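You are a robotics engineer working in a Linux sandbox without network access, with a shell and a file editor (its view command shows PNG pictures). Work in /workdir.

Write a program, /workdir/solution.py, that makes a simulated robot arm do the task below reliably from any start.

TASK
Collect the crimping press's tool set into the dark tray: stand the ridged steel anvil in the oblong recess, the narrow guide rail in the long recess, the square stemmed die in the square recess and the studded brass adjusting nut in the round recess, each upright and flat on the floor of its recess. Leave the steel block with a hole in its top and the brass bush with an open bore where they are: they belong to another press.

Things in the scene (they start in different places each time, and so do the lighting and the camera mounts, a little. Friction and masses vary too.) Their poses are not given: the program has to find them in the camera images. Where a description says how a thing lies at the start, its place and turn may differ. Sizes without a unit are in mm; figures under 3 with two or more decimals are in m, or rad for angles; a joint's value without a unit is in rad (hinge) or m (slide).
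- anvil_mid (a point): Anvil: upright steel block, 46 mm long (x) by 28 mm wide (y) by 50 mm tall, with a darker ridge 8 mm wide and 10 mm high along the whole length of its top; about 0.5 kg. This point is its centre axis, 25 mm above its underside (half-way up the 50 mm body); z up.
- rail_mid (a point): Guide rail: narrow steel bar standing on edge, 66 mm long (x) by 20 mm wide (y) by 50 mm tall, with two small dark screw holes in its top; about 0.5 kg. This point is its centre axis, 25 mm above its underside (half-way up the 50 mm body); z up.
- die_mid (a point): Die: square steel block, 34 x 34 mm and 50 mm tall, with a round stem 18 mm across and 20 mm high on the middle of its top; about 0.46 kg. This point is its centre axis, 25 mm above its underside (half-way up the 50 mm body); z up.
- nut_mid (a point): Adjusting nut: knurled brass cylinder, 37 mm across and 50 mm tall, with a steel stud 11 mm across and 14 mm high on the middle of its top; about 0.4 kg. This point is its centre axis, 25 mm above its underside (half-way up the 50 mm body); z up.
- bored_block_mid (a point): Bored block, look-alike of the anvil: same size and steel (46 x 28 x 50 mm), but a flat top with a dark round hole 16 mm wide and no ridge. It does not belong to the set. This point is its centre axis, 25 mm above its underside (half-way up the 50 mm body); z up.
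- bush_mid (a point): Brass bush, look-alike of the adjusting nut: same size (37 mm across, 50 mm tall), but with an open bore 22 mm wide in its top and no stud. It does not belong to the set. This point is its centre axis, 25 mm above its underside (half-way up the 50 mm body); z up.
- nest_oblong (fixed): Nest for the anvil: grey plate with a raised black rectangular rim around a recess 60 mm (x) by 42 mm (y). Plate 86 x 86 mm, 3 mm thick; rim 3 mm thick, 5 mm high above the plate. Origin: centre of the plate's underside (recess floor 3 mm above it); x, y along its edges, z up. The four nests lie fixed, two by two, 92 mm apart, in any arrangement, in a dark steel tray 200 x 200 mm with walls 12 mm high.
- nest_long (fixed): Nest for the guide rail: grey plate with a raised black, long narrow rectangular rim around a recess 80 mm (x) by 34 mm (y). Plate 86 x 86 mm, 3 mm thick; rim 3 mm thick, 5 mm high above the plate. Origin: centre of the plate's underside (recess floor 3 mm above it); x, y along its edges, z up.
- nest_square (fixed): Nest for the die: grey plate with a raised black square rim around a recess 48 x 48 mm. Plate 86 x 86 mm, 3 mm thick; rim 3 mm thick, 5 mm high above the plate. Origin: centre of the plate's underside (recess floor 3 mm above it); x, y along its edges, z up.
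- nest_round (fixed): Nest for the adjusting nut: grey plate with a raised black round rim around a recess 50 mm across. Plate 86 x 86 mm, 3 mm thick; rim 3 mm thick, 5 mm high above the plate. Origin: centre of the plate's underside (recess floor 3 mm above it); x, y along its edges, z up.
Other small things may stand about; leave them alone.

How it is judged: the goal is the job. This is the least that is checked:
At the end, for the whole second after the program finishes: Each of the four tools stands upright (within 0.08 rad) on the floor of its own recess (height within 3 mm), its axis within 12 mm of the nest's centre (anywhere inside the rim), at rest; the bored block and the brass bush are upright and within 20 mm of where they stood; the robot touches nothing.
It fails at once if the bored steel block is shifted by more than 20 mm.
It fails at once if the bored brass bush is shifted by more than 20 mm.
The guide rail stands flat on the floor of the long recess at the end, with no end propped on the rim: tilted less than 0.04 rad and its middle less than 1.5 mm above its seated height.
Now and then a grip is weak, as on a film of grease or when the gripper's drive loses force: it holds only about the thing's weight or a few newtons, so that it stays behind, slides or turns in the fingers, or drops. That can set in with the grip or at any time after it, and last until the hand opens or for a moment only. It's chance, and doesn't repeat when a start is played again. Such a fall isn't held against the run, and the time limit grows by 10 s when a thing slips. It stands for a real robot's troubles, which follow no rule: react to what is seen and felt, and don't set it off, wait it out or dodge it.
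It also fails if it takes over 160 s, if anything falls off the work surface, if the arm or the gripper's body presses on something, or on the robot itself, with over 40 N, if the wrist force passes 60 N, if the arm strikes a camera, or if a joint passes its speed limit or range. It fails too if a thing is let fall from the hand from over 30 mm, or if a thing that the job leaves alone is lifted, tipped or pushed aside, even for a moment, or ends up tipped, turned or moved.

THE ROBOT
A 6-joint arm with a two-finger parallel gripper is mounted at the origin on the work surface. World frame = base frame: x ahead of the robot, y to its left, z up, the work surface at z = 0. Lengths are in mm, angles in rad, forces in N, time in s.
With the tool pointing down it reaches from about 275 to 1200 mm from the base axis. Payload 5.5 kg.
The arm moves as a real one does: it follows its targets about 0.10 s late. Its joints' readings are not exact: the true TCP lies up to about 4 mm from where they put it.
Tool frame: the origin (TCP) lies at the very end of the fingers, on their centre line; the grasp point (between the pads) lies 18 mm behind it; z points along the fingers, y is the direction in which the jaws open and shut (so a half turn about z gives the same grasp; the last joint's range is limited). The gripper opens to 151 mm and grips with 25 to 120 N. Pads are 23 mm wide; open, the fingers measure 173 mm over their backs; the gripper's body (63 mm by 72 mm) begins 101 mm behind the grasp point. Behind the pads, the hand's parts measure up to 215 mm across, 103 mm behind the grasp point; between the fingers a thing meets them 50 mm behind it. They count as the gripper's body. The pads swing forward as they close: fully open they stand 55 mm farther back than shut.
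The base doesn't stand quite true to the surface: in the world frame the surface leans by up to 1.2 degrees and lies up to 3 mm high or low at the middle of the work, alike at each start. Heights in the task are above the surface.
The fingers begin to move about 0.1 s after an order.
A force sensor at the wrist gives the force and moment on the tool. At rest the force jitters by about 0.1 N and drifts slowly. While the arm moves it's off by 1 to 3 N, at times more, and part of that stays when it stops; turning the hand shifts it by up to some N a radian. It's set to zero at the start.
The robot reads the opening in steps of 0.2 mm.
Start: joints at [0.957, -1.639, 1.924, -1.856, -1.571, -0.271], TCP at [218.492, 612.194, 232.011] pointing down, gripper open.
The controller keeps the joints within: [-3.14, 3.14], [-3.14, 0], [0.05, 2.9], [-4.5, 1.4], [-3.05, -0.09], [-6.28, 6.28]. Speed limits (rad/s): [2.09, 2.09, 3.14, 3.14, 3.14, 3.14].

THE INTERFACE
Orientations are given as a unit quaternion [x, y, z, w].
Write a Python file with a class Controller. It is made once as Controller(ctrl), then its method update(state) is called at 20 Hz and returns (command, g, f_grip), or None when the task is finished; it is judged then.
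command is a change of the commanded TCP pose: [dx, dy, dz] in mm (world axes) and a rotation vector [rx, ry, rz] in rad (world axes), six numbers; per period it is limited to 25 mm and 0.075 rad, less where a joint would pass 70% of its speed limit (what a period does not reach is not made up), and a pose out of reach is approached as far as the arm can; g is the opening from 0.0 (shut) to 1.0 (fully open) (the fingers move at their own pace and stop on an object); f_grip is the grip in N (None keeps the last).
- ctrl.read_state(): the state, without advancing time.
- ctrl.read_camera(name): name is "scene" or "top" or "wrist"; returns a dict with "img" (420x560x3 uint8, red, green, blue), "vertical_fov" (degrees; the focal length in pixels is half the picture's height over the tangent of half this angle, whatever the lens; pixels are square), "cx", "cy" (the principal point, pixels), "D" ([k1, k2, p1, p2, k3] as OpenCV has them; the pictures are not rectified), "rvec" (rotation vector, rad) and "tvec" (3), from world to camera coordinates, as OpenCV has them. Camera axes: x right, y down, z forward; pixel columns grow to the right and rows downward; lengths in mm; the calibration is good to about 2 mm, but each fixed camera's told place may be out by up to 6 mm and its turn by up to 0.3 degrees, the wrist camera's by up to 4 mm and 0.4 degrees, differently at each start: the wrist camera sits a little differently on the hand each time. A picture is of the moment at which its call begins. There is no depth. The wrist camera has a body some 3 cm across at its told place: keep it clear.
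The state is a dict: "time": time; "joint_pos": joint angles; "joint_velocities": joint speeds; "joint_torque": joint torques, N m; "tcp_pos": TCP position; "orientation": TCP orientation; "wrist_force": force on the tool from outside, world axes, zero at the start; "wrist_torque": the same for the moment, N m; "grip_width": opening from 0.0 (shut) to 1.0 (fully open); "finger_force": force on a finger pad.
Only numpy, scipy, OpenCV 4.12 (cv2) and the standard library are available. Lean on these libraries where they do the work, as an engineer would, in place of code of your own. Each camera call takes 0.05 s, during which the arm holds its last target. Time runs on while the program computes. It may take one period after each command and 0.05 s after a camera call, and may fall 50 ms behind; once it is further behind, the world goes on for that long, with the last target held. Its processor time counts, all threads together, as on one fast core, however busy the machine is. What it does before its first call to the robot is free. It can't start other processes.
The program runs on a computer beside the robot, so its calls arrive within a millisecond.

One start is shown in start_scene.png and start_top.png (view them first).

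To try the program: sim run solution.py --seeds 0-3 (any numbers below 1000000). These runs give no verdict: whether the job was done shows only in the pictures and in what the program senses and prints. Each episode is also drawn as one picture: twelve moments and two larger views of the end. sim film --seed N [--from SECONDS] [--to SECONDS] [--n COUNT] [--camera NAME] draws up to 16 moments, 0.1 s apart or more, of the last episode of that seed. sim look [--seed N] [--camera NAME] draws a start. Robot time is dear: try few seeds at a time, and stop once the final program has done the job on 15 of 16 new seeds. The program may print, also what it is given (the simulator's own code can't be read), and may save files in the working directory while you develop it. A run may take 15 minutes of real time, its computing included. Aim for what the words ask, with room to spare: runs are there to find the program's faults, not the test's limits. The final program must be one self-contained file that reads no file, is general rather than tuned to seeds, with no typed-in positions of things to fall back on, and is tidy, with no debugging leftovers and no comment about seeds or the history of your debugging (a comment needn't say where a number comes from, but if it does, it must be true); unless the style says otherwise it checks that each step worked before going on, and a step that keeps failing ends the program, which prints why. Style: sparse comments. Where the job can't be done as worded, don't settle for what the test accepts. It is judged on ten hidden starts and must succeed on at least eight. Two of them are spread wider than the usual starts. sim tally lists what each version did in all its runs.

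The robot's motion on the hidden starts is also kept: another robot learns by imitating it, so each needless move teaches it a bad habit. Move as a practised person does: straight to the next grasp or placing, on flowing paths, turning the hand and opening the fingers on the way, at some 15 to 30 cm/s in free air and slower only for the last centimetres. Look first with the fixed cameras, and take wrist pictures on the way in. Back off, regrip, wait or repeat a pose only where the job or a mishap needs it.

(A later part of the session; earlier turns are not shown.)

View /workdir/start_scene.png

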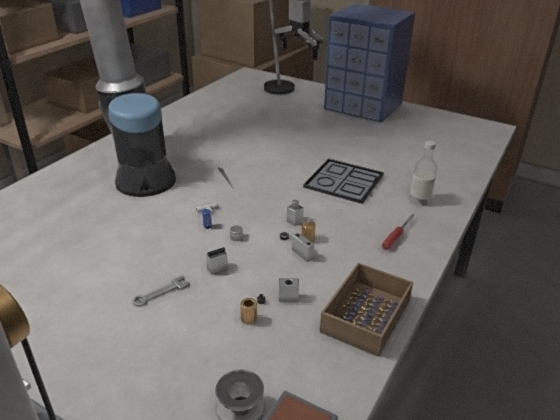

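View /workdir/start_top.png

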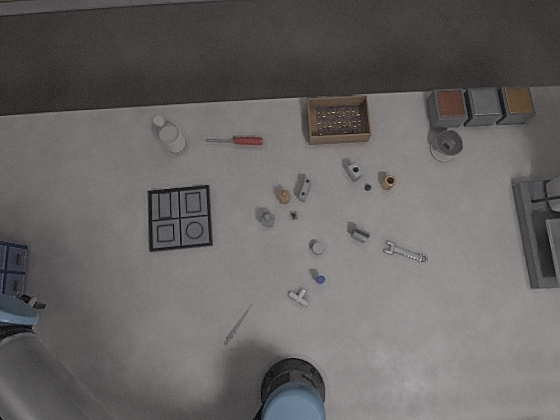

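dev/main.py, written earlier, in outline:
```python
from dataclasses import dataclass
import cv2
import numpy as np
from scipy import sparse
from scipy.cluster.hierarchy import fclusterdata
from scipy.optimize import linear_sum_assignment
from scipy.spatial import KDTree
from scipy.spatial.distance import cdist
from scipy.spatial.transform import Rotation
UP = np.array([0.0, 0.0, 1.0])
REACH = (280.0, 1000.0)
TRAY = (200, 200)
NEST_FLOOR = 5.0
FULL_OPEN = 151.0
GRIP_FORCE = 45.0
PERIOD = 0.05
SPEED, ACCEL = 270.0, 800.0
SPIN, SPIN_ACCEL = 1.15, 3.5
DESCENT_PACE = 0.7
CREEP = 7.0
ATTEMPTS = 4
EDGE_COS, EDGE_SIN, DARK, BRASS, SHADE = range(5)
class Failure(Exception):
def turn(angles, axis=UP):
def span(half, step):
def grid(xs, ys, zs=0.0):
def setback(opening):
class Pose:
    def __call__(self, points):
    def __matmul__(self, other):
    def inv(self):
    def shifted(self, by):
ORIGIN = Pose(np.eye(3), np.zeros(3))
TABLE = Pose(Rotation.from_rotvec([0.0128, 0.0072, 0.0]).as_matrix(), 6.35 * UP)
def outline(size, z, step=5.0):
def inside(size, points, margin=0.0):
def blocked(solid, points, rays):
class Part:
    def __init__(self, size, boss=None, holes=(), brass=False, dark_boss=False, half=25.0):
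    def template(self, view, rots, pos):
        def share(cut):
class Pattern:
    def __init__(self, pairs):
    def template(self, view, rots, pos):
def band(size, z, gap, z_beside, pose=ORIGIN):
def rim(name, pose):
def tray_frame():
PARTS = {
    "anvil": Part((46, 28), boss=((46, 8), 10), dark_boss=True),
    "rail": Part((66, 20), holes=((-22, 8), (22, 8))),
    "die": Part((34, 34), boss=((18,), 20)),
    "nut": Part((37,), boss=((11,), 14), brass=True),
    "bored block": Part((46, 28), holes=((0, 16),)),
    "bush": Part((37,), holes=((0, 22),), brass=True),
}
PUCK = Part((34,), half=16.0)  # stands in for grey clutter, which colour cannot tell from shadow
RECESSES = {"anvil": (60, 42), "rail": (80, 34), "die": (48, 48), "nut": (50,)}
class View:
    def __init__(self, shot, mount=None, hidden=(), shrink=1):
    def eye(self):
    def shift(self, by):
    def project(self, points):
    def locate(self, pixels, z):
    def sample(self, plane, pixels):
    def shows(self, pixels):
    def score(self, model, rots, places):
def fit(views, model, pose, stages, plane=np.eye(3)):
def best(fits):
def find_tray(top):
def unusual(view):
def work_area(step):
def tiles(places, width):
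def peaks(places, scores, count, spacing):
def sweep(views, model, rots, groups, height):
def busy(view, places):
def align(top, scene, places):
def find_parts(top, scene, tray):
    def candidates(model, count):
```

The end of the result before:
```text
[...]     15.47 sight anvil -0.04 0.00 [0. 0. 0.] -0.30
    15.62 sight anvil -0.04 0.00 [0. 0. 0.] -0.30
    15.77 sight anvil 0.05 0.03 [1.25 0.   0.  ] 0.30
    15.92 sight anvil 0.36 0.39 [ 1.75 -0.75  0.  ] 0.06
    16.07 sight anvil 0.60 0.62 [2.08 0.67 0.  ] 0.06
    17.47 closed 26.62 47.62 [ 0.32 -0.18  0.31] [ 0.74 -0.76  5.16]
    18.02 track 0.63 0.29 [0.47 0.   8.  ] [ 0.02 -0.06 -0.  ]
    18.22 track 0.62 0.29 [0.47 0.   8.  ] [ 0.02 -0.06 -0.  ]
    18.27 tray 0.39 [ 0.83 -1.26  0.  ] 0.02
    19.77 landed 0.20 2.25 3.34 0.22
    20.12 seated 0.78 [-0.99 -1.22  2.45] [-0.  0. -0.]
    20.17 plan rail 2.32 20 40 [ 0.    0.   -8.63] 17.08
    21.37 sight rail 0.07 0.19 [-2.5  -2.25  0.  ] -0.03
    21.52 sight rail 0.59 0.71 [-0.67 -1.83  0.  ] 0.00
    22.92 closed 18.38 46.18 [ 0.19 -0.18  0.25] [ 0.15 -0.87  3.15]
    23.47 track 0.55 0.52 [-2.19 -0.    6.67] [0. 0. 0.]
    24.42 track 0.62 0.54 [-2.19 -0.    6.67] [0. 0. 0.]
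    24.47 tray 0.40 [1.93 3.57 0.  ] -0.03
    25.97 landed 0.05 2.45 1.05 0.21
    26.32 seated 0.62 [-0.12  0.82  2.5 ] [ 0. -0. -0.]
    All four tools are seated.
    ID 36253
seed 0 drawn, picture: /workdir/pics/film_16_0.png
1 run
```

```bash
cd /workdir; cat > dev/t3.py <<'E'
import sys,pickle,time; sys.path.insert(0,'/workdir/dev')
from main import *
np.set_printoptions(precision=2,suppress=True,linewidth=200)
d=pickle.load(open('/workdir/data/r0.pkl','rb'))
H=lambda st:TABLE.inv()@Pose(Rotation.from_quat(st['orientation']).as_matrix(),st['tcp_pos'])
W=[f for f in d['fr'] if f[0]=='wrist']; m=find_mount(W[0][1],H(W[0][2]),151); ims=[]
for t,n in ((5.0,None),(7.02,'nut'),(8.72,None),(10,None),(12.42,'die'),(16,None),(18.12,'anvil'),(21.45,None),(24.32,'rail')):
    _,sh,st=min(W,key=lambda f:abs(f[2]['time']-t)); h=H(st);w=st['grip_width']*151
    t0=time.process_time();v=View(sh,m,hand_outline(h,w));print(time.process_time()-t0)
    im=sh['img'][:,:,::-1].copy()
    cv2.drawContours(im,cv2.findContours(1-v.clear,cv2.RETR_LIST,cv2.CHAIN_APPROX_SIMPLE)[0],-1,(255,0,0),1)
    if n:
        p=h@Pose(turn(np.pi,[0,1,0]),-9.5*UP);s,p=fit([v],PARTS[n],p,[(2,.5,0,1)],h.rot)
        px,_,wt=PARTS[n].template(v,p.rot[None],p.pos)[0]
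        for u in px[0][wt[0]!=0]: im[int(round(u[1])),int(round(u[0]))]=(0,0,255)
    ims.append(cv2.resize(im[60:,100:510],None,fx=1.6,fy=1.6))
cv2.imwrite('/workdir/pics/w.png',np.vstack([np.hstack(ims[i*3:i*3+3]) for i in range(3)]))
for st,p,o in d['log']:
    if 17.1<st['time']<20.1: print('%.2f'%st['time'],H(st).pos,'%.1f %.1f %.1f'%(p[2],st['grip_width']*151,st['finger_force']),st['wrist_force'])
E
python3 dev/t3.py
```

View /workdir/pics/w.png

```text
0.16810416199999967
0.6258819600000001
0.27966927900000016
0.0353734560000003
0.03461492100000019
0.3182546389999992
0.038032429000000256
0.03850231000000015
0.37828963099999946
17.12 [ 578.86 -161.47   24.44] 15.9 48.0 0.0 [ 0.48  0.43 -0.1 ]
17.17 [ 578.73 -161.38   20.  ] 15.8 48.0 0.0 [ 0.24  0.21 -0.69]
17.22 [ 578.66 -161.33   17.32] 15.8 48.0 0.0 [ 0.28 -0.22 -1.34]
17.27 [ 578.7  -161.35   16.12] 15.8 48.0 0.0 [ 0.23 -0.27 -0.33]
17.32 [ 578.84 -161.43   15.77] 15.8 41.6 0.0 [ 0.33 -0.24 -0.29]
17.37 [ 578.93 -161.5    15.7 ] 15.8 33.6 0.0 [ 0.3  -0.29 -0.17]
17.42 [ 579.14 -161.66   15.87] 15.8 26.8 43.6 [-3.07  0.95 14.67]
17.47 [ 579.37 -161.76   16.07] 16.0 26.6 47.6 [ 0.74 -0.76  5.16]
17.52 [ 579.37 -161.79   16.07] 17.6 26.6 47.3 [ 0.84 -0.6   2.61]
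17.57 [ 579.3  -161.72   16.15] 21.7 26.6 46.6 [ 0.92 -0.2  -2.84]
17.62 [ 578.77 -161.4    16.54] 28.9 26.6 46.2 [ 0.22  0.41 -6.91]
17.67 [ 578.39 -161.16   18.6 ] 39.0 26.6 46.2 [-0.51  0.49 -7.51]
17.72 [ 578.17 -161.06   23.14] 51.3 26.6 46.2 [-1.35  0.53 -7.77]
17.77 [ 578.15 -160.82   30.49] 64.7 26.6 46.2 [-0.65 -0.59 -8.29]
17.82 [ 578.5  -160.08   40.52] 78.2 26.6 46.2 [ 0.03 -2.32 -6.9 ]
17.87 [ 579.43 -157.96   52.51] 95.4 26.6 46.2 [ 0.16 -1.   -6.17]
17.92 [ 581.18 -153.49   65.7 ] 111.4 26.6 46.2 [-0.33 -2.68 -6.92]
18.02 [ 586.88 -139.53   90.71] 127.0 26.6 46.3 [-0.93 -3.68 -4.94]
18.07 [ 588.87 -130.88  100.33] 142.5 26.6 46.2 [-1.96 -1.94 -8.36]
18.12 [ 592.42 -118.73  113.19] 157.1 26.6 46.1 [-0.89 -1.16 -7.27]
18.22 [600.86 -96.78 138.16] 169.6 26.6 46.3 [-0.29 -5.16 -3.61]
18.27 [603.34 -86.72 146.97] 178.5 26.6 46.2 [-1.82 -4.42 -8.46]
18.32 [607.46 -73.18 157.93] 183.3 26.6 46.2 [-0.66 -0.77 -4.08]
18.37 [613.   -57.85 168.89] 183.6 26.6 46.2 [ 0.29 -1.96  0.46]
18.42 [619.2  -41.45 177.15] 182.7 26.6 46.2 [-0.96  2.21  0.62]
18.47 [625.05 -26.13 181.59] 180.1 26.6 46.2 [ 1.14  1.36 -3.02]
18.52 [629.98 -12.31 182.69] 175.3 26.6 46.2 [-0.57  0.22 -3.31]
18.57 [634.33   0.87 181.6 ] 168.5 26.6 46.1 [-0.66  0.78 -1.78]
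18.62 [638.49  13.68 178.63] 160.0 26.6 46.1 [ 0.22  2.27 -2.58]
18.67 [642.43  25.78 173.63] 150.7 26.6 46.1 [ 1.05  0.23 -3.99]
18.72 [645.81  36.4  166.77] 141.2 26.6 46.1 [ 1.81  2.36 -3.03]
18.77 [648.43  44.83 158.47] 131.8 26.6 46.1 [ 0.86  1.47 -2.94]
18.82 [650.05  50.64 149.25] 122.3 26.6 46.1 [ 0.71  4.78 -4.27]
18.87 [651.02  53.98 139.83] 112.9 26.6 46.1 [ 0.15  3.12 -5.52]
18.92 [651.42  55.5  130.36] 103.4 26.6 46.1 [ 1.5   0.95 -4.58]
18.97 [651.6   56.02 120.9 ] 94.0 26.6 46.1 [ 0.23  0.3  -5.58]
19.02 [651.64  56.17 111.43] 84.5 26.6 46.1 [ 0.4  -1.18 -5.47]
19.07 [651.65  56.2  101.98] 75.1 26.6 46.1 [-1.21 -0.8  -5.07]
19.12 [651.64  56.17  92.52] 65.6 26.6 46.1 [-0.77 -1.06 -3.59]
19.17 [651.66  56.17  83.11] 56.2 26.6 46.1 [-0.13 -1.15 -4.01]
19.22 [651.61  56.18  73.62] 47.0 26.6 46.1 [-0.83 -0.22 -3.24]
19.27 [651.63  56.17  64.2 ] 38.7 26.6 46.1 [-1.31 -0.44 -5.27]
19.32 [651.58  56.18  54.87] 32.3 26.6 46.1 [-0.01 -1.18 -5.55]
19.37 [651.51  56.18  46.01] 28.0 26.6 46.1 [ 0.43 -0.63 -7.01]
19.42 [651.33  56.2   38.28] 25.6 26.6 46.1 [ 0.29 -0.3  -6.95]
19.47 [651.25  56.2   32.29] 24.6 26.6 46.1 [-0.46 -0.59 -6.88]
19.52 [651.11  56.23  28.06] 24.2 26.6 46.1 [ 0.33 -0.64 -6.03]
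19.57 [651.06  56.27  25.51] 23.8 26.6 46.1 [ 0.55 -0.57 -5.98]
19.62 [651.15  56.2   24.27] 23.5 26.6 46.1 [ 0.53 -0.07 -5.3 ]
19.67 [651.31  56.2   23.7 ] 23.1 26.6 46.1 [ 0.23 -0.04 -5.  ]
19.72 [651.39  56.17  23.32] 22.8 26.6 46.1 [ 0.14 -0.36 -4.39]
19.77 [651.7   56.12  23.2 ] 23.4 26.6 47.3 [-1.13 -0.42  3.34]
19.82 [651.94  56.1   23.16] 23.4 26.6 47.6 [-1.31 -0.44  5.3 ]
19.87 [652.    56.1   23.23] 23.4 26.6 46.7 [ 0.46 -0.56 -0.72]
19.92 [651.86  56.1   23.21] 23.4 33.0 0.0 [ 0.27 -0.53  0.37]
19.97 [651.95  56.12  23.35] 24.3 41.0 0.0 [ 0.42 -0.62  0.53]
20.02 [651.99  56.09  23.44] 30.0 43.9 0.0 [ 0.37 -0.36 -0.16]
```

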